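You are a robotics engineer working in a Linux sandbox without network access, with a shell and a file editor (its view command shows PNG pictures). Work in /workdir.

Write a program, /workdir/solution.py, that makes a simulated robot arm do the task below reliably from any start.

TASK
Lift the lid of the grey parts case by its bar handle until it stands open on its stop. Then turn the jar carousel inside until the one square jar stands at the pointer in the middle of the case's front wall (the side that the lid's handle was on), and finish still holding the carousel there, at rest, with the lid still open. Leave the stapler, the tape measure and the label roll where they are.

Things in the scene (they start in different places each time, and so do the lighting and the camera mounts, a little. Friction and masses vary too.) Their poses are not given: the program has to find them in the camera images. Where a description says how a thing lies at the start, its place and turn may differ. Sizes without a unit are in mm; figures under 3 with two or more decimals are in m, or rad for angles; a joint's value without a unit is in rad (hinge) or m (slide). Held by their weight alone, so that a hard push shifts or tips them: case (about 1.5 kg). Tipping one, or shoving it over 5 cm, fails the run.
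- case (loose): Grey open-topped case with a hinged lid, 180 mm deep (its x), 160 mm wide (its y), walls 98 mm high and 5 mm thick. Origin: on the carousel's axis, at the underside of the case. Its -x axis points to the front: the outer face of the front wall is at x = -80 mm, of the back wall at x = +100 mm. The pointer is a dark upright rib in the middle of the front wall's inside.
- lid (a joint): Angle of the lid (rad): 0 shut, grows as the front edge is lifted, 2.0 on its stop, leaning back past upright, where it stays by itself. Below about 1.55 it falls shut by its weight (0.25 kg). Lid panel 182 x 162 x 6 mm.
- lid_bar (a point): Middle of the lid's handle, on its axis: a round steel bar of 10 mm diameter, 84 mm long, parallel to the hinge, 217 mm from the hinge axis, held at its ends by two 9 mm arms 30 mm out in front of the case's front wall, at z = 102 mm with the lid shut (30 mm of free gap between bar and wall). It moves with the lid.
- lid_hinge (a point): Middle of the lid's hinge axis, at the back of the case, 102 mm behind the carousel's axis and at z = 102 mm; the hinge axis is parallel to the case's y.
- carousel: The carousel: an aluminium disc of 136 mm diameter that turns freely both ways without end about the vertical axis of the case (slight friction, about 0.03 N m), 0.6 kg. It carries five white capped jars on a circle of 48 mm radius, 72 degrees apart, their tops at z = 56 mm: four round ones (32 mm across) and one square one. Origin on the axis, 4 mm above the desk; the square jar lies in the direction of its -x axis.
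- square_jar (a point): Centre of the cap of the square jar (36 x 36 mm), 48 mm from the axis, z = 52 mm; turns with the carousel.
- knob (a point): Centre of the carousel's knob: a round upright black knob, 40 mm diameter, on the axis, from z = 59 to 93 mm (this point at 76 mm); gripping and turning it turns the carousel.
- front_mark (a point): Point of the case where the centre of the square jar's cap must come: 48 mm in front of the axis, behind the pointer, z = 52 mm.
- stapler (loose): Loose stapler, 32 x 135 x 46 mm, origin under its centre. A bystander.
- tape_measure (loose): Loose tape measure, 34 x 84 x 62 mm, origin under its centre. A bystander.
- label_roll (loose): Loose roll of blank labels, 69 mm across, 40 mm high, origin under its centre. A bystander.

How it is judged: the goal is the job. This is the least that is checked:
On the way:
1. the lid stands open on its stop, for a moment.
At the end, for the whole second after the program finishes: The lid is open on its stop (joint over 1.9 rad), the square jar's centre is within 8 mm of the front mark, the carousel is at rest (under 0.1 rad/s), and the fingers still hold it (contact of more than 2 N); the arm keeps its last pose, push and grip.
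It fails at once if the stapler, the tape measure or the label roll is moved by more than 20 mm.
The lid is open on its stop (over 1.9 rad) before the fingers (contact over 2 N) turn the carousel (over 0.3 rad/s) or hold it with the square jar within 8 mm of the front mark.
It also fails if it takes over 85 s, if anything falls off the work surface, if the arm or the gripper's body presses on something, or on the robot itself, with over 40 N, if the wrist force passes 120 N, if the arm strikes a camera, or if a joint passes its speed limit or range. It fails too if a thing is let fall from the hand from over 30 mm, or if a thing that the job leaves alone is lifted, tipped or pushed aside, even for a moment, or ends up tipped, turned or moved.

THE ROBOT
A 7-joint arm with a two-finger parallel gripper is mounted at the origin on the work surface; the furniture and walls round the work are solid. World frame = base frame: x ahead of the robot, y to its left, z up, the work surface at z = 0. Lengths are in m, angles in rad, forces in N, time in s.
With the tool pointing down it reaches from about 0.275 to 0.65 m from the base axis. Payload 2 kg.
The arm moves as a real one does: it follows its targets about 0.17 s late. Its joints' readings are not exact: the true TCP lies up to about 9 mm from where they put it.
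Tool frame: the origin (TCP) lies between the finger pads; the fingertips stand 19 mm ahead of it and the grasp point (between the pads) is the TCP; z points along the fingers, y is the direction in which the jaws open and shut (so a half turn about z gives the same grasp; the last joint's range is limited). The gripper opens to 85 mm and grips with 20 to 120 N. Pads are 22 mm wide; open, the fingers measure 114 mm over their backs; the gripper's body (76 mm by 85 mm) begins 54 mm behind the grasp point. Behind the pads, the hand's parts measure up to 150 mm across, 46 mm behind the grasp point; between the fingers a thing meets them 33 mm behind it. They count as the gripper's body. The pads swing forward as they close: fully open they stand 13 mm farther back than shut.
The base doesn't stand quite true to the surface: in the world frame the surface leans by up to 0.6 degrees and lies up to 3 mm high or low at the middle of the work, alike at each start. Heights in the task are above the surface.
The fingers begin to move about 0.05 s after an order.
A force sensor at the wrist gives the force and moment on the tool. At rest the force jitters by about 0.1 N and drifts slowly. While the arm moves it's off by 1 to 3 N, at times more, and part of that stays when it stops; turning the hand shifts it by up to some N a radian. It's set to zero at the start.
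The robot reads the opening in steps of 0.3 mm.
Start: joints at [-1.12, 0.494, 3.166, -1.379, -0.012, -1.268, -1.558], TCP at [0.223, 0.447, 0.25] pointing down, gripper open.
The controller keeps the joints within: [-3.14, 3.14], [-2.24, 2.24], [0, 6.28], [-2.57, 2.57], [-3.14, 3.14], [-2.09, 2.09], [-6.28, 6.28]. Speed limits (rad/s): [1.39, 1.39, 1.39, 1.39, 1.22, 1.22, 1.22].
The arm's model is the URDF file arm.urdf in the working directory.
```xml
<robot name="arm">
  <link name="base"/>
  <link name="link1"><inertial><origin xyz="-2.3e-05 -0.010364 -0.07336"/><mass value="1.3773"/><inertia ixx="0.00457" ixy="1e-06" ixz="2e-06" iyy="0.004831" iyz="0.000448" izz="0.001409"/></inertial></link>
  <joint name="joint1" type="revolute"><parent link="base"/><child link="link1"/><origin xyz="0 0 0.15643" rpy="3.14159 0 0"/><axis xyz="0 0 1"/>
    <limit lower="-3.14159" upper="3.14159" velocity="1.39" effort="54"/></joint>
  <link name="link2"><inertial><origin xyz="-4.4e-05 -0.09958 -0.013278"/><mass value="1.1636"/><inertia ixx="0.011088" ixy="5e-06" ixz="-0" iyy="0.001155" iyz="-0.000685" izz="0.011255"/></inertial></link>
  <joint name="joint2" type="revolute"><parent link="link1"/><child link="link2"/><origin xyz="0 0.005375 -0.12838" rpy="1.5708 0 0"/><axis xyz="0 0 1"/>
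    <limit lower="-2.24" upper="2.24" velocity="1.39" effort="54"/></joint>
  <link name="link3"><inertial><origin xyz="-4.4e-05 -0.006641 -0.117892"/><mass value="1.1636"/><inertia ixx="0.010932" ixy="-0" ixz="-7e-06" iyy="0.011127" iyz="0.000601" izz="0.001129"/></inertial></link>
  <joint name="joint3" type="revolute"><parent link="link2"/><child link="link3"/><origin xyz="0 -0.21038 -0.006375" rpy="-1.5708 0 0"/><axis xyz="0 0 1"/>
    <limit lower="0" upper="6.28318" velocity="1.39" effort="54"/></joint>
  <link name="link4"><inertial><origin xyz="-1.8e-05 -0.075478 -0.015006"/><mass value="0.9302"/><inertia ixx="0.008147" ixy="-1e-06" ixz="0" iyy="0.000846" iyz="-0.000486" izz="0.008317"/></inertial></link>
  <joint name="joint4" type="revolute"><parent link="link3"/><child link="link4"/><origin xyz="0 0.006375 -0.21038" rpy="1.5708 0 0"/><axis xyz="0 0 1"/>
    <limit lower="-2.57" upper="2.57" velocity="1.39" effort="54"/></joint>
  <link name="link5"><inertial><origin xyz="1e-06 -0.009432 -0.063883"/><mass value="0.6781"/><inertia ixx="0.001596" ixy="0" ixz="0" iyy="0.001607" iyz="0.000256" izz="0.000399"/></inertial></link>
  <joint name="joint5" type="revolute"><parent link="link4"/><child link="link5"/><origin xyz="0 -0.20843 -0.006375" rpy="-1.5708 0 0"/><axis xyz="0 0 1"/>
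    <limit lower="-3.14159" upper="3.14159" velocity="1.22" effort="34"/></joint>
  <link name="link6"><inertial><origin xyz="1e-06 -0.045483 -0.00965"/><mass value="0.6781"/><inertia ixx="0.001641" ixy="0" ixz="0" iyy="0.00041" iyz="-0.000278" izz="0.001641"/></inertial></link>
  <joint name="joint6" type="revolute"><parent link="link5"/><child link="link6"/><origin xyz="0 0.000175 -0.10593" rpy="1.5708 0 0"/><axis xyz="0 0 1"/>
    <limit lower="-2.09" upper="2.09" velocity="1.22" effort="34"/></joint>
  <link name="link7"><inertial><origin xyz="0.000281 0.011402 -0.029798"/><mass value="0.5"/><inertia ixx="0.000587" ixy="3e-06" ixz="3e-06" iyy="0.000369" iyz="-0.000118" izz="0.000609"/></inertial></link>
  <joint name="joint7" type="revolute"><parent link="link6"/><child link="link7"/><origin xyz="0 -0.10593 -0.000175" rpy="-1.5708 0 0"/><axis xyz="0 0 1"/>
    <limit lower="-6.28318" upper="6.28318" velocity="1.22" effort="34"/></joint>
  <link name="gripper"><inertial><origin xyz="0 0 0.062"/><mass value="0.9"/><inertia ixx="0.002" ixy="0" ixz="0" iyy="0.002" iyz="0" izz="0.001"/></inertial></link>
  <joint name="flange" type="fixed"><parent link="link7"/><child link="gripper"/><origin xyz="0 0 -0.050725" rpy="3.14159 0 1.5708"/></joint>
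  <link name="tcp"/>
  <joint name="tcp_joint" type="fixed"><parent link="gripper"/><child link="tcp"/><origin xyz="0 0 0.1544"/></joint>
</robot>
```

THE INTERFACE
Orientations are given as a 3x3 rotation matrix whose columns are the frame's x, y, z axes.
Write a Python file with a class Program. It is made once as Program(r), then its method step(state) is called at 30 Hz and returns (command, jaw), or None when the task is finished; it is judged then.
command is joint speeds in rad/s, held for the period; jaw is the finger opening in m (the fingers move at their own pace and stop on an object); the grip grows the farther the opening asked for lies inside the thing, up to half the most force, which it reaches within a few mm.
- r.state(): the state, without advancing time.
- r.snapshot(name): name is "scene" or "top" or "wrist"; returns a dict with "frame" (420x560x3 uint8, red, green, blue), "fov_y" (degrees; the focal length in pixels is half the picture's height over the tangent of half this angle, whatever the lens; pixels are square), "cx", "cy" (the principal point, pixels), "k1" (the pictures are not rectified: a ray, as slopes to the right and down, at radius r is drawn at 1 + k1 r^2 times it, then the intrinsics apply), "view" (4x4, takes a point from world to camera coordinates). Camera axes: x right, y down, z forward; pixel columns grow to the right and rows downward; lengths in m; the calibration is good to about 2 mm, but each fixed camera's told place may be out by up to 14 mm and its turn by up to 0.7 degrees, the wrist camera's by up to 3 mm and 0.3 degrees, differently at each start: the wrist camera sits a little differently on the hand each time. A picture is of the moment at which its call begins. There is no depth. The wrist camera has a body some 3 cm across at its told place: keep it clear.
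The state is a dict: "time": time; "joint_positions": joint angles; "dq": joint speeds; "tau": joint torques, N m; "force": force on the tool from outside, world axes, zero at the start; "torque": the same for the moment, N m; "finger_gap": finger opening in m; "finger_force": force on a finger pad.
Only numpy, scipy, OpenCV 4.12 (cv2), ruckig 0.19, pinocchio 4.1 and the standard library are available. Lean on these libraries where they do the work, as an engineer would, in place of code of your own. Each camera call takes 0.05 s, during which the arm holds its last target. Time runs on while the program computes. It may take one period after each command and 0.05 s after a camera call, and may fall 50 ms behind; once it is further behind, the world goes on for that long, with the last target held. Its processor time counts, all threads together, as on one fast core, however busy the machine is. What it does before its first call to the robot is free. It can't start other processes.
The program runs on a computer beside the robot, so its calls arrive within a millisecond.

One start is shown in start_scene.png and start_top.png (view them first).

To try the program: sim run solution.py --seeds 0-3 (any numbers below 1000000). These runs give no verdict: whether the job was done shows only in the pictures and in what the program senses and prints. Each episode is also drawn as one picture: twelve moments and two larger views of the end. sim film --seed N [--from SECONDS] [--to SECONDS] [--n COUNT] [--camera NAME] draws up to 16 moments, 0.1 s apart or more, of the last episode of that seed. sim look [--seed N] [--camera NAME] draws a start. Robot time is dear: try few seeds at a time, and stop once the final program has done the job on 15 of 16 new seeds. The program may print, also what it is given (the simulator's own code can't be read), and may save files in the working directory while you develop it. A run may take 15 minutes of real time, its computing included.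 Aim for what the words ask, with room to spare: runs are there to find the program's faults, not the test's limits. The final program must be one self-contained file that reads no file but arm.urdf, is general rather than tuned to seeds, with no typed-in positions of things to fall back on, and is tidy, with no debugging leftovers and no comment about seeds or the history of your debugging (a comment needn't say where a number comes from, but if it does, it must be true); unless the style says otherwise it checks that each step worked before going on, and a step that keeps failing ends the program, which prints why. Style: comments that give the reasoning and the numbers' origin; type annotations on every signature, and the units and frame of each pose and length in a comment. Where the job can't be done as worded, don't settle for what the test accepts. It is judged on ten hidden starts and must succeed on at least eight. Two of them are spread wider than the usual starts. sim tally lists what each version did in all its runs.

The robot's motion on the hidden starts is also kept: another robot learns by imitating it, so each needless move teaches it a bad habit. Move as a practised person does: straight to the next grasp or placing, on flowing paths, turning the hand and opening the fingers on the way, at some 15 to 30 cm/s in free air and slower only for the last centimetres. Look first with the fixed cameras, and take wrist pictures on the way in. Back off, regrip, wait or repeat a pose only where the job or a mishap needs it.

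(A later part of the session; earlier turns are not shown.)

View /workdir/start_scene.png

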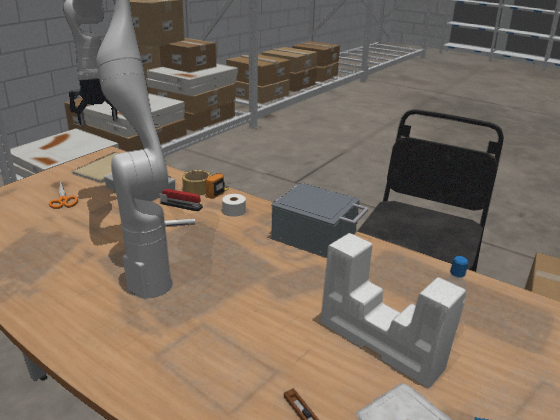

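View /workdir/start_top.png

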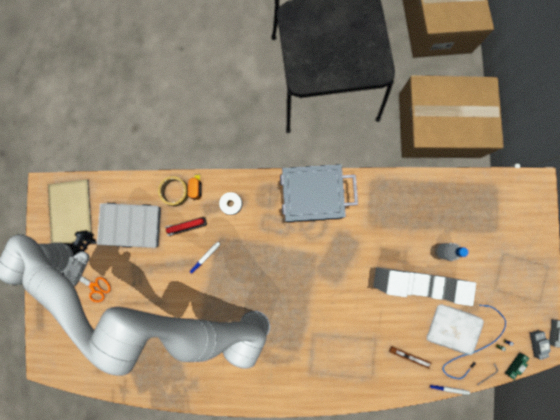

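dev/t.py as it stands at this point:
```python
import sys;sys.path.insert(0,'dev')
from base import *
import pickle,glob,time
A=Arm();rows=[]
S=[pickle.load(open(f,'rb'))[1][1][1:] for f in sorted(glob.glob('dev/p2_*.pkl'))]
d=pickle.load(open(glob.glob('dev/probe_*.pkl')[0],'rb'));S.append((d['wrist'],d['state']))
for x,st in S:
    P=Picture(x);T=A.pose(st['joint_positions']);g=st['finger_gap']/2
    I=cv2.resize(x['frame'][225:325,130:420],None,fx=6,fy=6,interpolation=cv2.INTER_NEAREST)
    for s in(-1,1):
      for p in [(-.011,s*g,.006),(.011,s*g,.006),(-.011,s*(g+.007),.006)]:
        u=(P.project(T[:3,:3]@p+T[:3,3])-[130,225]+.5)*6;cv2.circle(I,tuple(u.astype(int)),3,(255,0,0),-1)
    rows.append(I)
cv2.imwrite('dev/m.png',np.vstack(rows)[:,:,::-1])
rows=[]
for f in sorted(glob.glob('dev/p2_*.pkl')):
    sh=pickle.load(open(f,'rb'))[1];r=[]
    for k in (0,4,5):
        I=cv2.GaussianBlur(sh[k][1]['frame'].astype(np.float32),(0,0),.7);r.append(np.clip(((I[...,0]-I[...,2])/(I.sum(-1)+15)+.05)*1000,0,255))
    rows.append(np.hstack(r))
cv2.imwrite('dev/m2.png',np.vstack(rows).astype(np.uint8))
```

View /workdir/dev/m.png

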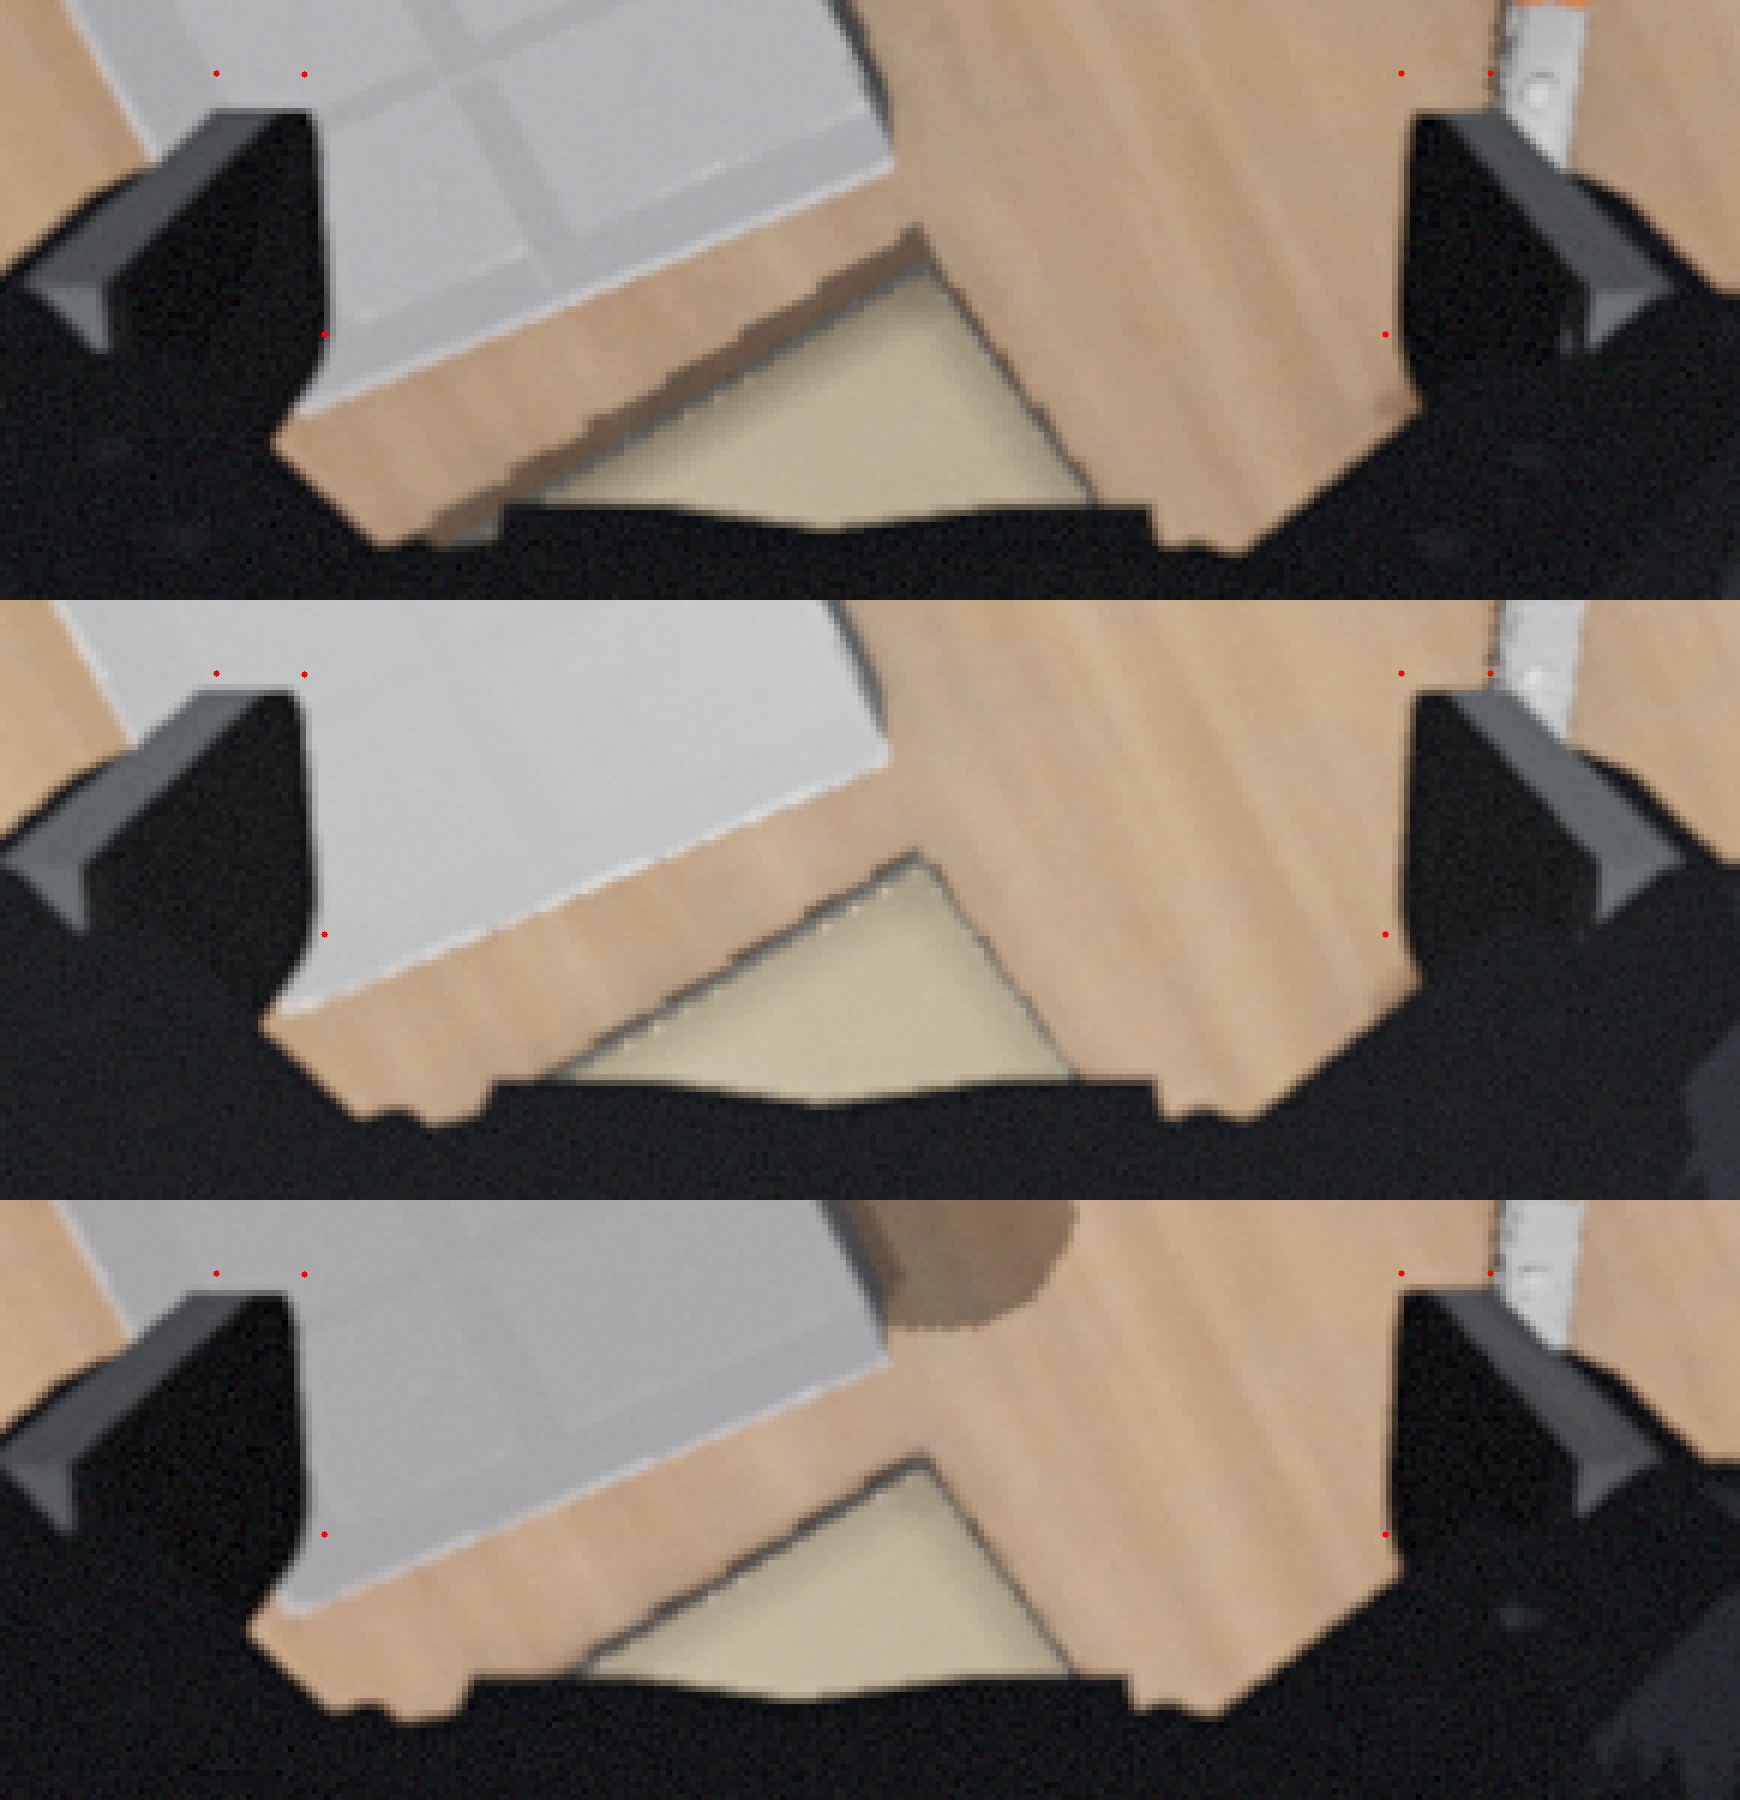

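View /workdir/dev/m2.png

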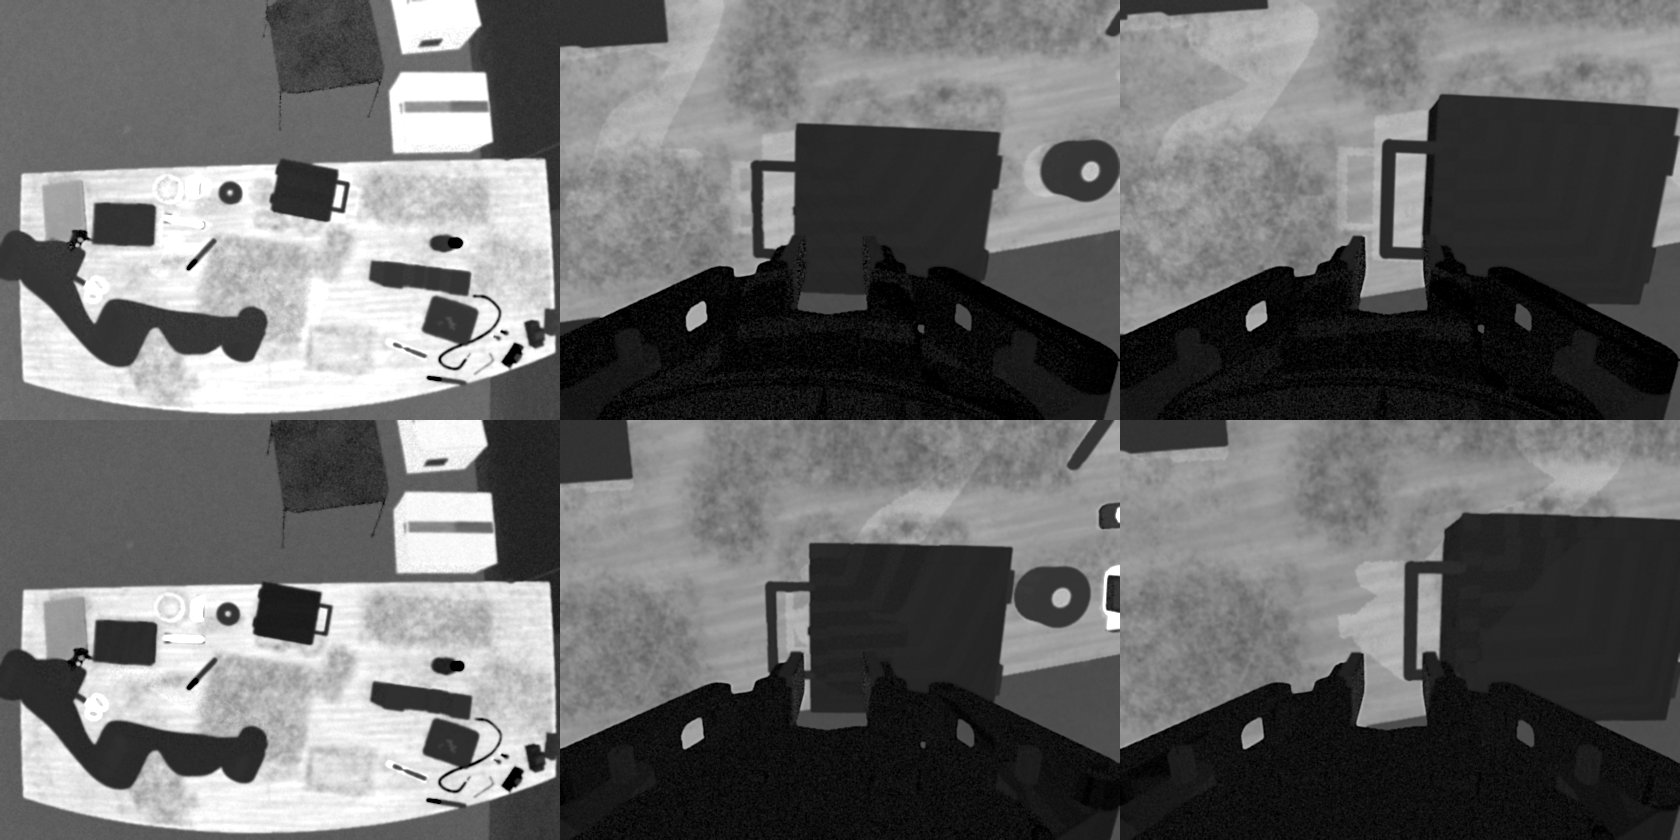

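```bash
cd /workdir; cat > solution.py <<'E'
"""Open the parts case by its bar handle, then turn the square jar to the pointer.

The top camera finds the case. Wrist pictures taken on the way in correct each reach;
as they measure from the hand itself, the joints' reading errors largely drop out.
The hand points down throughout: the round bar turns between lightly closed pads as
the lid swings, and the carousel is turned in one grasp by the last joint.

Units are m, rad, s and N unless a comment says px (pixels). Frames:
  world  the robot's base: x ahead, y left, z up.
  case   on the carousel's axis at the case's underside: -x to the front, z up.
  tool   at the TCP: z along the fingers, y along the jaws' travel.
A "station" is a pose of the downward hand: (x, y, z, heading) in the world, the
heading being the direction of the tool's x axis.
A "placement" is a pose of a thing: (x, y, z, yaw, pitch, roll) in the world.
"""
from __future__ import annotations

from typing import Any, Callable, Iterator, Sequence

import cv2
import numpy as np
import pinocchio as pin
import ruckig
from scipy.interpolate import BSpline
from scipy.optimize import least_squares

Array = np.ndarray
Command = tuple[Array, float]  # joint speeds (rad/s), finger opening (m)
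Steps = Iterator[Command]

# ---- The robot, from its description -------------------------------------------------
PERIOD = 1 / 30  # s
JOINT_SPEEDS = 0.9 * np.array([1.39] * 4 + [1.22] * 3)  # rad/s, 10 % under the limits
REACH = (0.275, 0.65)  # m from the base axis, hand pointing down
TIP_AHEAD = 0.019  # m, tool z of the shut fingertips
TIP_AHEAD_OPEN = TIP_AHEAD - 0.013  # m, the same fully open
PAD_HALF_WIDTH = 0.011  # m, along tool x

# ---- The case, from its description (m, case frame) ----------------------------------
LID_FRONT, LID_BACK, LID_SIDE = -0.081, 0.101, 0.081  # the 182 x 162 mm panel's edges
LID_TOP = 0.105  # the 6 mm panel, taken as centred on the hinge's height
HINGE = np.array([0.102, 0.0, 0.102])
BAR_SWING = 0.217  # from the hinge axis to the bar's axis
BAR = HINGE - [BAR_SWING, 0.0, 0.0]  # with the lid shut
BAR_RADIUS, BAR_HALF_LENGTH, BAR_ARM_RADIUS = 0.005, 0.042, 0.0045
LID_BALANCE, LID_STOP = 1.55, 2.0  # rad
KNOB_RADIUS, KNOB_TOP = 0.020, 0.093
JAR_CIRCLE, JAR_TOP, JAR_RADIUS, SQUARE_HALF = 0.048, 0.056, 0.016, 0.018
JAR_PITCH = 2 * np.pi / 5  # rad

# ---- Choices --------------------------------------------------------------------------
# A 14.5 mm thick finger in the 30 mm gap behind the bar then has 8 mm on either side.
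JAW_BAR_OPEN = 0.026  # m
JAW_BAR_GRIP = 0.008  # m; 2 mm inside the bar: it carries the lid but lets the bar turn
JAW_KNOB_OPEN = 0.064  # m; 12 mm to spare on either side of the knob
JAW_KNOB_GRIP = 0.035  # m; 5 mm inside the knob: a firm grip
KNOB_GRASP = np.array([0.0, 0.0, 0.083])  # m, case frame; tips 8 mm above the jars
CRUISE, SWING_SPEED = 0.28, 0.18  # m/s, in free air and with the lid in hand
TURN_SPEED = 1.05  # rad/s; the last joint's limit is 1.22
ATTEMPTS = 3
UP = np.array([0.0, 0.0, 1.0])


class Mishap(Exception):
    """A step's check failed; the message says how."""


# ======================================================================================
# Geometry
# ======================================================================================
def wrap(angle: float) -> float:
    """The same direction, within half a turn of zero (rad)."""
    return (angle + np.pi) % (2 * np.pi) - np.pi


def frame_of(placement: Array) -> Array:
    """The 4x4 transform from a placed thing's frame to the world."""
    return pin.SE3(pin.rpy.rpyToMatrix(*placement[:2:-1]), placement[:3]).homogeneous


def tool_frame(station: Array) -> Array:
    """The 4x4 transform from the tool frame to the world at a station."""
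    return frame_of(np.r_[station, 0.0, np.pi])


def carry(transform: Array, points: Array) -> Array:
    """Points (..., 3; m) taken through a 4x4 transform."""
    return points @ transform[:3, :3].T + transform[:3, 3]


def spline(corners: Sequence[Array]) -> Array:
    """Dense points of a cubic that rounds off a polygon and keeps its ends (m)."""
    knots = np.r_[[0.0] * 3, np.linspace(0, 1, len(corners) - 2), [1.0] * 3]
    return BSpline(knots, np.array(corners), 3)(np.linspace(0, 1, 400))


class Arm:
    """Kinematics of the arm."""

    # Leaving joint 3 alone keeps the elbow up, and gives a change of heading to joint 7.
    MOVING = [0, 1, 3, 4, 5, 6]

    def __init__(self) -> None:
        self.model = pin.buildModelFromUrdf("arm.urdf")
        self.data = self.model.createData()
        self.tcp = self.model.getFrameId("tcp")

    def forward(self, q: Array) -> Array:
        """The 4x4 transform from the tool frame to the world at joint angles q."""
        pin.framesForwardKinematics(self.model, self.data, q)
        return self.data.oMf[self.tcp].homogeneous

    def station(self, q: Array) -> Array:
        """The hand's station at joint angles q."""
        tool = self.forward(q)
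        return np.r_[tool[:3, 3], np.arctan2(tool[1, 0], tool[0, 0])]

    def inverse(self, station: Array, near: Array) -> Array:
        """Joint angles for a station, by Newton steps from angles close to them."""
        goal, q = tool_frame(station), near.copy()
        for _ in range(3):
            tool = self.forward(q)
            error = np.r_[goal[:3, 3] - tool[:3, 3], pin.log3(goal[:3, :3] @ tool[:3, :3].T)]
            jac = pin.computeFrameJacobian(
                self.model, self.data, q, self.tcp, pin.LOCAL_WORLD_ALIGNED)[:, self.MOVING]
            q[self.MOVING] += np.linalg.solve(jac.T @ jac + 1e-5 * np.eye(6), jac.T @ error)
        return q


# ======================================================================================
# Vision
#
# An "outline" is an array (n, 2, 3) in m: n points on a thing's edges, each paired with
# a point 1 mm farther out, which tells the edge's outer side.
# ======================================================================================
class Picture:
    """A snapshot with its camera model."""

    def __init__(self, shot: dict[str, Any]) -> None:
        red, green, blue = cv2.split(cv2.GaussianBlur(shot["frame"].astype(np.float32), (0, 0), 0.7))
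        self.brightness = (red + green + blue) / 3  # 0..255
        # Near 0 on the grey case and 0.06 to 0.2 on the wooden desk, in light and shadow
        # alike (seen in trial pictures). The 15 quiets the noise in black areas.
        self.warmth = (red - blue) / (red + green + blue + 15)
        self.view = np.array(shot["view"], float)  # world to camera
        self.focal = red.shape[0] / 2 / np.tan(np.radians(shot["fov_y"]) / 2)  # px
        self.centre = np.array([shot["cx"], shot["cy"]])  # px
        self.k1 = shot["k1"]
        self.skyline = np.array([[0.0, red.shape[0] - 3.0]])  # px; nothing is seen below it

    def project(self, points: Array) -> Array:
        """Pixels (..., 2) of world points (..., 3; m)."""
        local = carry(self.view, points)
        slope = local[..., :2] / local[..., 2:]
        # Capping the radius keeps the lens model from folding far rays back into view.
        radius2 = np.minimum((slope ** 2).sum(-1, keepdims=True), 1.5)
        return self.centre + self.focal * slope * (1 + self.k1 * radius2)

    def shows(self, pixels: Array) -> Array:
        """Which pixels (..., 2) lie in the picture and clear of the hand."""
        u, v = pixels[..., 0], pixels[..., 1]
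        return (u > 3) & (u < self.warmth.shape[1] - 4) & (v > 3) & (v < np.interp(u, *self.skyline.T))

    def mask_hand(self, tool: Array, gap: float) -> None:
        """Hide what the hand covers, given its 4x4 world pose and its opening (m)."""
        # m, tool frame: along one fingertip, over its back, and out to the 150 mm wide
        # linkage 46 mm behind the TCP, each with a few mm of margin.
        side = np.array([[0.020, gap / 2 - 0.004, TIP_AHEAD], [-0.013, gap / 2 - 0.003, TIP_AHEAD],
                         [-0.013, gap / 2 + 0.010, TIP_AHEAD], [-0.020, 0.075, -0.046]])
        pixels = self.project(carry(tool, np.vstack([side, side * [1, -1, 1]])))
        self.skyline = pixels[np.argsort(pixels[:, 0])]


def sample(image: Array, pixels: Array) -> Array:
    """An image's values at fractional pixels (rows, columns, 2)."""
    return cv2.remap(image, pixels.astype(np.float32), None, cv2.INTER_LINEAR,
                     borderMode=cv2.BORDER_REPLICATE)


def straight_edge(a: Sequence[float], b: Sequence[float], z: float, out: Sequence[float]) -> Array:
    """Outline of the edge from a to b (x, y; m) at height z, facing the unit vector out."""
    count = max(3, round(np.linalg.norm(np.subtract(b, a)) / 0.004))  # a point every 4 mm
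    points = np.linspace([*a, z], [*b, z], count)
    return np.stack([points, points + 0.001 * np.array([*out, 0.0])], axis=1)


def find_edges(picture: Picture, image: Array, outline: Array, span: float,
               least: float) -> tuple[Array, Array, Array, Array]:
    """Seek, within span px across a world outline, the image's steepest outward rise.

    Returns which points are in view, which of them rise by `least` over 2 px, and for
    all points the edge's pixel and the outward unit vector in the picture.
    """
    pixels = picture.project(outline)
    start, out = pixels[:, 0], pixels[:, 1] - pixels[:, 0]
    out /= np.linalg.norm(out, axis=1, keepdims=True)
    offsets = np.arange(-span, span + 0.01, 0.25)
    probes = start[:, None] + offsets[:, None] * out[:, None]
    rise = sample(image, probes + out[:, None]) - sample(image, probes - out[:, None])
    rise = cv2.GaussianBlur(rise, (9, 1), 2.0) * picture.shows(probes)
    best = rise.argmax(axis=1)
    seen = picture.shows(start)
    found = seen & (rise.max(axis=1) > least) & (best > 0) & (best < len(offsets) - 1)
    return seen, found, start + offsets[best, None] * out, out


def fit_outline(views: Sequence[tuple[Picture, Array, Array]], guess: Array, doubt: Array,
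                least: float, spans: Sequence[float]) -> tuple[Array, float]:
    """Adjust a placement until its outline lies on the edges of each (picture, image, outline).

    `doubt` is the guess's standard error per component; `spans` are the ever narrower
    searches (px). Returns the placement and the share of the outline in view that
    ends within 1.5 px of an edge.
    """
    def misses(step: Array) -> Array:
        frame = frame_of(guess + step * doubt)
        gaps = [((picture.project(carry(frame, points)) - edge) * out).sum(axis=1)
                for picture, points, edge, out in matches]
        return np.concatenate([step, *gaps])

    step = np.zeros(6)  # away from the guess, in units of its doubt
    for span in spans:
        matches, in_view = [], 0
        for picture, image, outline in views:
            placed = carry(frame_of(guess + step * doubt), outline)
            seen, found, edge, out = find_edges(picture, image, placed, span, least)
            matches.append((picture, outline[found, 0], edge[found], out[found]))
            in_view += max(seen.sum(), len(outline) / 4)  # a mere glimpse earns no full share
        step = least_squares(misses, step, loss="soft_l1", f_scale=0.5, max_nfev=12).x
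    return guess + step * doubt, float((np.abs(misses(step)[6:]) < 1.5).sum() / in_view)


def camera_error(picture: Picture, tool: Array, gap: float) -> Array:
    """How far (m, tool frame) the wrist camera misplaces things, from the fully open fingers.

    Its told place is out by up to 3 mm; a knob held that far off centre would drag the
    case round with it. `tool` is the hand's 4x4 world pose and `gap` its opening (m).
    """
    edges = []
    for side in (-1, 1):
        face = side * gap / 2
        edges += [straight_edge((-0.007, face), (0.007, face), TIP_AHEAD_OPEN, (0, -side)),
                  straight_edge((-PAD_HALF_WIDTH, face + side * 0.0012),
                                (-PAD_HALF_WIDTH, face + side * 0.003), TIP_AHEAD_OPEN, (-1, 0))]
    told = np.r_[tool[:3, 3], pin.rpy.matrixToRpy(tool[:3, :3])[::-1]]
    seen, share = fit_outline([(picture, picture.brightness, np.vstack(edges))], told,
                              np.array([0.005] * 3 + [1e-4] * 3), least=20, spans=(12, 6, 3))
    error = tool[:3, :3].T @ (seen - told)[:3]
    if share < 0.8 or np.abs(error).max() > 0.006:
        print("The fingertips are unclear in the wrist picture: using the camera's told place.")
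        return np.zeros(3)
    return error


def lid_outline(eye: Array) -> Array:
    """The shut lid's edges that stand against the desk from `eye` (m, case frame)."""
    sides = [((LID_FRONT, -0.075), (LID_FRONT, 0.075), (-1, 0)),
             ((LID_BACK, -0.024), (LID_BACK, 0.024), (1, 0)),  # between the hinge's knuckles
             ((-0.075, -LID_SIDE), (0.095, -LID_SIDE), (0, -1)),
             ((-0.075, LID_SIDE), (0.095, LID_SIDE), (0, 1))]
    # From outside a wall, the edge above it is seen against that wall: grey on grey.
    return np.vstack([straight_edge(a, b, LID_TOP, out) for a, b, out in sides
                      if np.dot(eye[:2] - a, out) < 0])


def handle_outline() -> Array:
    """Both flanks of the bar and of its two arms, short of the corners (m, case frame)."""
    edges = []
    for flank in (-1, 1):
        x = BAR[0] + flank * BAR_RADIUS
        edges.append(straight_edge((x, -0.032), (x, 0.032), BAR[2], (flank, 0)))
        for end in (-1, 1):
            y = end * BAR_HALF_LENGTH + flank * BAR_ARM_RADIUS
            edges.append(straight_edge((BAR[0] + 0.009, y), (BAR[0] + 0.025, y), BAR[2], (0, flank)))
    return np.vstack(edges)


def search_case(picture: Picture, centre: Array, radius: float, yaws: Array) -> tuple[Array, float]:
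    """Try every place within `radius` (m) of `centre` (world x, y) at every yaw for the shut case.

    Returns the best placement and its score: 1 if all round the lid and the handle grey
    meets wood, 0 if either is missing, which rules out other grey boxes.
    """
    cell = 0.003  # m, about one pixel of the top camera
    rim = 45  # cells: the 135 mm within which the lid and the handle lie
    axis = cell * np.arange(-round(radius / cell) - rim, round(radius / cell) + rim + 1)
    grid = np.stack(np.meshgrid(centre[0] + axis, centre[1] + axis, BAR[2], indexing="ij"), -1)[:, :, 0]
    pixels = picture.project(grid)
    # A plan view at the lid's height: 0 for grey, 1 for wood, undecided where unseen.
    wood = np.clip(sample(picture.warmth, pixels) / 0.12, 0, 1)
    wood[~picture.shows(pixels)] = 0.5
    size = len(axis) - 2 * rim

    def mean_at(points: Array) -> Array:
        cells = np.round(points[:, :2] / cell).astype(int) + rim
        return sum(wood[i:i + size, j:j + size] for i, j in cells) / len(cells)

    parts = (lid_outline(UP)[::4], handle_outline()[::2])
    best, best_score = np.zeros(6), -1.0
    for yaw in yaws:
        score = 1.0
        for part in parts:
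            edge, outer = carry(frame_of(np.array([0, 0, 0, yaw, 0, 0])), part).swapaxes(0, 1)
            across = 4.5 * (outer - edge)  # 4.5 mm: to the middle of the handle's rods
            score = score * np.maximum(mean_at(edge + across) - mean_at(edge - across), 0)
        i, j = np.unravel_index(score.argmax(), score.shape)
        if score[i, j] > best_score:
            best, best_score = np.r_[grid[i + rim, j + rim, :2], 0, yaw, 0, 0], float(score[i, j])
    return best, best_score


def fit_case(pictures: Sequence[Picture], guess: Array) -> tuple[Array, float]:
    """The shut case's placement from wrist pictures, and the share of its outline found."""
    views = []
    for picture in pictures:
        eye = np.linalg.inv(picture.view @ frame_of(guess))[:3, 3]
        views.append((picture, picture.warmth, np.vstack([lid_outline(eye), handle_outline()])))
    # The desk leans by under 0.01 rad, so the case's tilt is held near zero.
    doubt = np.array([0.01, 0.01, 0.005, 0.05, 0.002, 0.002])
    return fit_outline(views, guess, doubt, least=0.015, spans=(8, 3))


#CAROUSEL

# ======================================================================================
# The job
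# ======================================================================================
class Program:
    """Runs the job as a generator that yields one command per period."""

    def __init__(self, r: Any) -> None:
        cv2.setNumThreads(1)  # all threads' time is charged, so more of them gain nothing
        self.arm = Arm()
        self.robot = r
        self.state = r.state()
        self.q = np.array(self.state["joint_positions"], float)  # rad, the joints' targets
        self.station = self.arm.station(self.q)  # the hand's target
        self.jaw = 0.085  # m, the opening asked for; fully open at the start
        self.camera_error = np.zeros(3)  # m, tool frame
        self.case = np.zeros(6)  # placement; set by survey()
        self.carousel = np.zeros(6)  # placement; set by take_knob()
        self.steps = self.job()

    def step(self, state: dict[str, Any]) -> Command | None:
        """The next command, or None when the job is over."""
        self.state = state
        return next(self.steps, None)

    def job(self) -> Steps:
        """The whole task."""
        try:
            self.survey()
            yield from self.take_bar()
            yield from self.swing_lid()
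            yield from self.take_knob()
        except Mishap as mishap:
            print(f"Giving up: {mishap}.")

    # ---- Sensing ---------------------------------------------------------------------
    def wrist_picture(self) -> Picture:
        """A wrist picture, with the mount's error taken out and the hand masked."""
        state = self.robot.state()
        picture = Picture(self.robot.snapshot("wrist"))
        tool = self.arm.forward(np.array(state["joint_positions"]))
        picture.view[:3, 3] += picture.view[:3, :3] @ tool[:3, :3] @ self.camera_error
        picture.mask_hand(tool, state["finger_gap"])
        return picture

    def survey(self) -> None:
        """Before moving: find the case from above and calibrate the wrist camera."""
        top = Picture(self.robot.snapshot("top"))
        self.case, score = search_case(top, np.zeros(2), REACH[1], np.radians(np.arange(0, 360, 4)))
        if score < 0.1:
            raise Mishap("the top camera shows no shut case")
        wrist = Picture(self.robot.snapshot("wrist"))
        self.camera_error = camera_error(wrist, self.arm.forward(self.q), self.state["finger_gap"])

    def holds(self, width: float) -> bool:
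        """Whether the pads press on something of this width (m), to within 3 mm."""
        return abs(self.state["finger_gap"] - width) < 0.003 and self.state["finger_force"] > 4

    # ---- Moving ----------------------------------------------------------------------
    def aim(self, station: Array) -> Steps:
        """Move the target to a nearby station: in one period, or more if a joint needs them."""
        move = self.arm.inverse(station, self.q) - self.q
        if np.linalg.norm(self.arm.station(self.q + move)[:3] - station[:3]) > 0.001:
            raise Mishap("the path leaves the arm's reach")
        periods = max(1, int(np.ceil(np.max(np.abs(move) / JOINT_SPEEDS) / PERIOD)))
        self.q, self.station = self.q + move, station
        for _ in range(periods):
            yield move / (periods * PERIOD), self.jaw

    def wait(self, done: Callable[[], bool], limit: float) -> Steps:
        """Hold the target until done(), for at most `limit` s."""
        end = self.state["time"] + limit
        while not done() and self.state["time"] < end:
            yield np.zeros(7), self.jaw

    def travel(self, path: Array, heading: float, speed: float, marks: Sequence[float] = (),
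               look: Callable[[], Array] | None = None) -> Steps:
        """Follow a path (n, 3; m, world) at `speed` (m/s), turning to `heading` on the way.

        At each mark (m still to go) look() gives a better end station, and the path is
        eased over to it without stopping.
        """
        along = np.r_[0, np.cumsum(np.linalg.norm(np.diff(path, axis=0), axis=1))]
        length, first_heading, marks = along[-1], self.station[3], list(marks)
        # Five independent axes: the distance along the path, and a shift of the station.
        plan, now, planner = ruckig.InputParameter(5), ruckig.OutputParameter(5), ruckig.Ruckig(5, PERIOD)
        plan.synchronization = ruckig.Synchronization.No
        plan.current_position = [0.0] * 5
        plan.target_position = [length, 0.0, 0.0, 0.0, 0.0]
        plan.max_velocity = [speed, 0.1, 0.1, 0.1, 0.3]
        plan.max_acceleration = [0.6, 0.4, 0.4, 0.4, 1.5]
        # Braking gently leaves the last 2 cm to be done at under 10 cm/s.
        plan.min_acceleration = [-0.25, -0.4, -0.4, -0.4, -1.5]
        plan.max_jerk = [3.0, 4.0, 4.0, 4.0, 15.0]
        result = ruckig.Result.Working
        while result == ruckig.Result.Working:
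            if marks and length - plan.current_position[0] < marks[0]:
                marks.pop(0)
                plan.target_position = [length, *(look() - np.r_[path[-1], heading])]
            result = planner.update(plan, now)
            now.pass_to_input(plan)
            distance, *shift = now.new_position
            part = min(1.0, distance / (0.85 * length))  # the turn ends before the descent
            turned = first_heading + (heading - first_heading) * part ** 2 * (3 - 2 * part)
            yield from self.aim(np.r_[[np.interp(distance, along, c) for c in path.T], turned] + shift)

    def grip(self, jaw: float, width: float, name: str) -> Steps:
        """Close to `jaw` on a thing `width` wide (m) as the lagging arm arrives."""
        def arrived() -> bool:
            hand = self.arm.station(np.array(self.state["joint_positions"]))
            return np.linalg.norm(hand[:3] - self.station[:3]) < 0.003

        yield from self.wait(arrived, 0.5)
        self.jaw = jaw
        yield from self.wait(lambda: self.holds(width), 1.5)
        if not self.holds(width):
            raise Mishap(f"the fingers missed the {name}")

    # ---- The lid ---------------------------------------------------------------------
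    def bar_station(self) -> Array:
        """The grasp on the shut lid's bar, with the wrist camera on the robot's side."""
        bar = carry(frame_of(self.case), BAR)
        outward = np.arctan2(bar[1], bar[0])
        # The tool's x lies along the bar, either way round; the camera is on its -x side.
        return np.r_[bar, outward + wrap(2 * (self.case[3] - np.pi / 2 - outward)) / 2]

    def take_bar(self) -> Steps:
        """Sweep over the case, measuring it on the way, and come down on the bar."""
        pictures: list[Picture] = []

        def look() -> Array:
            pictures.append(self.wrist_picture())
            guess = self.case
            if len(pictures) == 1:
                # The top camera (14 mm, and 0.7 degrees over 1.3 m) and the joints (9 mm)
                # can together be 40 mm out: too far for the edge fit alone.
                guess, _ = search_case(pictures[0], guess[:2], 0.05, guess[3] + np.radians(np.arange(-6, 7, 2)))
            case, share = fit_case(pictures, guess)
            if share < 0.55:
                raise Mishap("the wrist camera can't make out the shut case")
            self.case = case
            return self.bar_station()

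        start, goal = self.station[:3], self.bar_station()
        above = goal[:3] + 0.17 * UP
        # Bow the path outward where a straight line would pass close to the base.
        middle = (start + above) / 2
        middle[:2] *= max(1.0, (REACH[0] + 0.08) / np.linalg.norm(middle[:2]))
        self.jaw = JAW_BAR_OPEN
        path = spline([start, middle, above, goal[:3] + 0.09 * UP, goal[:3]])
        # The first picture is from over the lid, the second from close over the handle.
        yield from self.travel(path, goal[3], CRUISE, (0.22, 0.11), look)
        yield from self.grip(JAW_BAR_GRIP, 2 * BAR_RADIUS, "bar")

    def swing_lid(self) -> Steps:
        """Carry the bar round the hinge to the stop and let go."""
        angles = np.linspace(0, LID_STOP - 0.02, 200)
        arc = HINGE + BAR_SWING * np.column_stack([-np.cos(angles), 0 * angles, np.sin(angles)])
        yield from self.travel(carry(frame_of(self.case), arc), self.station[3], SWING_SPEED)
        yield from self.wait(lambda: False, 0.3)
        self.wrist_picture()
        self.jaw = JAW_KNOB_OPEN
        yield from self.wait(lambda: self.state["finger_gap"] > 0.018, 1.0)

    # ---- The carousel ----------------------------------------------------------------
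    def take_knob(self) -> Steps:
        start, knob = self.station[:3], carry(frame_of(self.case), KNOB_GRASP+[0,0,.04])
        def look():
            self.wrist_picture()
            return np.r_[knob, h]
        h=self.station[3]
        top = start + 0.05 * UP
        above = np.r_[knob[:2], top[2]-0.02]
        path = spline([start, start + 0.025 * UP, top, above, knob + 0.09 * UP, knob])
        yield from self.travel(path, h, CRUISE, (0.2,0.14,0.08,0.04), look)
        yield from self.wait(lambda: False, 0.3)
E
cat > dev/wrap.py <<'E'

import pickle as _pk, time as _tm
np.set_printoptions(precision=4,suppress=True,linewidth=200)
class _R:
    def __init__(s,r): s.r=r; s.shots=[]
    def state(s): return s.r.state()
    def snapshot(s,n):
        st=s.r.state(); x=s.r.snapshot(n); s.shots.append((n,x,st)); return x
def _spy(name):
    f=globals()[name]
    def g(*a,**k):
        t=_tm.process_time(); o=f(*a,**k); print(name,o,'%.0f ms'%(1e3*(_tm.process_time()-t))); return o
    globals()[name]=g
for _n in ('search_case','fit_case','camera_error','search_carousel','fit_carousel','fit_rim'):
    if _n in globals(): _spy(_n)
_P=Program
class Program(_P):
    def __init__(s,r):
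        super().__init__(_R(r)); s.log=[]
    def step(s,st):
        c=super().step(st); s.log.append((st,s.station.copy(),s.jaw))
        if c is None:
            for n in('wrist','top','scene'): s.robot.snapshot(n)
            f='dev/log_%05d.pkl'%(int(abs(np.array(s.robot.shots[0][1]['view'])).sum()*1e6)%100000); print(f)
            _pk.dump(dict(log=s.log,shots=s.robot.shots,case=s.case,car=s.carousel,err=s.camera_error),open(f,'wb'))
        return c
E
cat > dev/lib.py <<'E'
import sys;sys.path.insert(0,'.');sys.dont_write_bytecode=True
from solution import *
import pickle,glob,time
np.set_printoptions(precision=4,suppress=True,linewidth=200)
A=Arm();cv2.setNumThreads(1)
def wp(sh,err):
    n,x,st=sh;p=Picture(x);T=A.forward(st['joint_positions']);p.view[:3,3]+=p.view[:3,:3]@T[:3,:3]@err;p.mask_hand(T,st['finger_gap']);p.frame=x['frame'];return p
def draw(p,pts=None,k=2):
    I=cv2.resize(p.frame,None,fx=k,fy=k,interpolation=cv2.INTER_CUBIC)
    cv2.polylines(I,[((p.skyline+.5)*k).astype(np.int32)],False,(0,255,0))
    if pts is not None:
      for u in p.project(pts): cv2.circle(I,tuple(((u+.5)*k).astype(int)),1,(255,0,0),-1)
    return I[:int(330*k),:,::-1]
E
cat > dev/t.py <<'E'
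from lib import *
rows=[]
for f in sorted(glob.glob('dev/p2_*.pkl')):
    sh=pickle.load(open(f,'rb'))[1]
    t=time.time();c,s=search_case(Picture(sh[0][1]),np.zeros(2),.65,np.radians(np.arange(0,360,4)));print(c,s,time.time()-t)
    t=time.time();e=camera_error(Picture(sh[1][1]),A.forward(sh[1][2]['joint_positions']),sh[1][2]['finger_gap']);print(e,time.time()-t)
    P=[wp(x,e) for x in sh[3:]]
    t=time.time();c,s=search_case(P[0],c[:2],.05,c[3]+np.radians(np.arange(-6,7,2)));print(c,s,time.time()-t)
    for S in ([0],[1],[2],[3],[0,1],[0,1,2,3]):
        t=time.time();c,s=fit_case([P[i] for i in S],c);print(S,c,s,carry(frame_of(c),BAR),time.time()-t)
    o=carry(frame_of(c),np.vstack([lid_outline(UP),handle_outline()])[:,0])
    rows.append(np.vstack([draw(P[i],o) for i in(1,3)]))
cv2.imwrite('dev/m.png',np.hstack(rows))
for i in range(1,9):
    s=dict(sh[0][1]);s['frame']=cv2.imread(f'pics/look_{i}.png')[:,:,::-1];Y=np.radians(np.arange(0,360,4));print(search_case(Picture(s),np.zeros(2),.65,Y),search_case(Picture(s),np.array([.2,.4]),.4,Y)[1],search_case(Picture(s),np.array([-.1,-.3]),.35,Y)[1])
E
python dev/t.py
```

View /workdir/dev/m.png

```text
[ 0.42   -0.186   0.      1.3265  0.      0.    ] 0.6211575269699097 0.5646750926971436
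[ 0.003  -0.0007 -0.0005] 0.015201568603515625
[ 0.405  -0.18    0.      1.3614  0.      0.    ] 0.2829825282096863 0.00472712516784668
[0] [ 0.406  -0.1752  0.0122  1.344   0.0005  0.    ] 0.9672131147540983 [ 0.3802 -0.2872  0.1143] 0.01047825813293457
[1] [ 0.4083 -0.1811  0.0025  1.3538  0.0005 -0.    ] 0.875 [ 0.3836 -0.2933  0.1046] 0.01131749153137207
[2] [ 0.4091 -0.1817 -0.0013  1.3545 -0.0004 -0.0002] 1.0 [ 0.3843 -0.2941  0.1007] 0.009406328201293945
[3] [ 0.4092 -0.1821 -0.0025  1.3552 -0.0004 -0.0004] 0.971830985915493 [ 0.3845 -0.2944  0.0995] 0.007555961608886719
[0, 1] [ 0.4077 -0.1833 -0.0015  1.3506  0.0162 -0.0009] 0.9657142857142857 [ 0.3829 -0.2939  0.1024] 0.013439178466796875
[0, 1, 2, 3] [ 0.4126 -0.1837 -0.0012  1.3558  0.009  -0.0434] 0.9098837209302325 [ 0.384  -0.2942  0.1018] 0.021565675735473633
[ 0.399  -0.141   0.      1.3963  0.      0.    ] 0.7964471578598022 0.5984475612640381
[ 0.0008 -0.0003 -0.0022] 0.012781620025634766
[ 0.396  -0.123   0.      1.3614  0.      0.    ] 0.25262752175331116 0.004836082458496094
[0] [ 0.3971 -0.115   0.0171  1.3759  0.0002  0.    ] 0.9655172413793104 [ 0.3748 -0.2278  0.1192] 0.010057926177978516
[1] [ 0.3998 -0.122   0.0053  1.3803  0.0001  0.    ] 0.8411214953271028 [ 0.378  -0.2349  0.1074] 0.010554790496826172
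[2] [ 0.4002 -0.1232 -0.0034  1.3833  0.0001 -0.    ] 0.9733333333333334 [ 0.3788 -0.2362  0.0986] 0.008072137832641602
[3] [ 0.4004 -0.1232 -0.0044  1.3833  0.0001 -0.0001] 0.9245283018867925 [ 0.3789 -0.2362  0.0976] 0.007399082183837891
[0, 1] [ 0.3989 -0.1256 -0.0011  1.3785  0.0294 -0.0005] 0.9761904761904762 [ 0.3774 -0.2355  0.1042] 0.01253366470336914
[0, 1, 2, 3] [ 0.405  -0.1272 -0.002   1.3864  0.0285 -0.0594] 0.9385665529010239 [ 0.3785 -0.2362  0.1031] 0.02077460289001465
(array([ 0.393 , -0.216 ,  0.    ,  1.3265,  0.    ,  0.    ]), 0.589592456817627) 0.10861042886972427 0.1566540151834488
(array([ 0.408 , -0.153 ,  0.    ,  1.4661,  0.    ,  0.    ]), 0.4562207758426666) 0.08360126614570618 0.1232285127043724
(array([ 0.408 , -0.192 ,  0.    ,  1.3963,  0.    ,  0.    ]), 0.6501986384391785) 0.09173615276813507 0.1335374265909195
(array([ 0.399 , -0.141 ,  0.    ,  1.3963,  0.    ,  0.    ]), 0.7964471578598022) 0.09681732207536697 0.14816835522651672
(array([ 0.387 , -0.165 ,  0.    ,  1.3963,  0.    ,  0.    ]), 0.5694143772125244) 0.10252587497234344 0.13592350482940674
(array([ 0.384 , -0.243 ,  0.    ,  1.5359,  0.    ,  0.    ]), 0.6688631772994995) 0.10191260278224945 0.11378206312656403
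(array([ 0.399 , -0.204 ,  0.    ,  1.4661,  0.    ,  0.    ]), 0.7187809348106384) 0.10589390248060226 0.14186221361160278
(array([ 0.384 , -0.171 ,  0.    ,  1.0472,  0.    ,  0.    ]), 0.6214106678962708) 0.10289175808429718 0.12926054000854492
```

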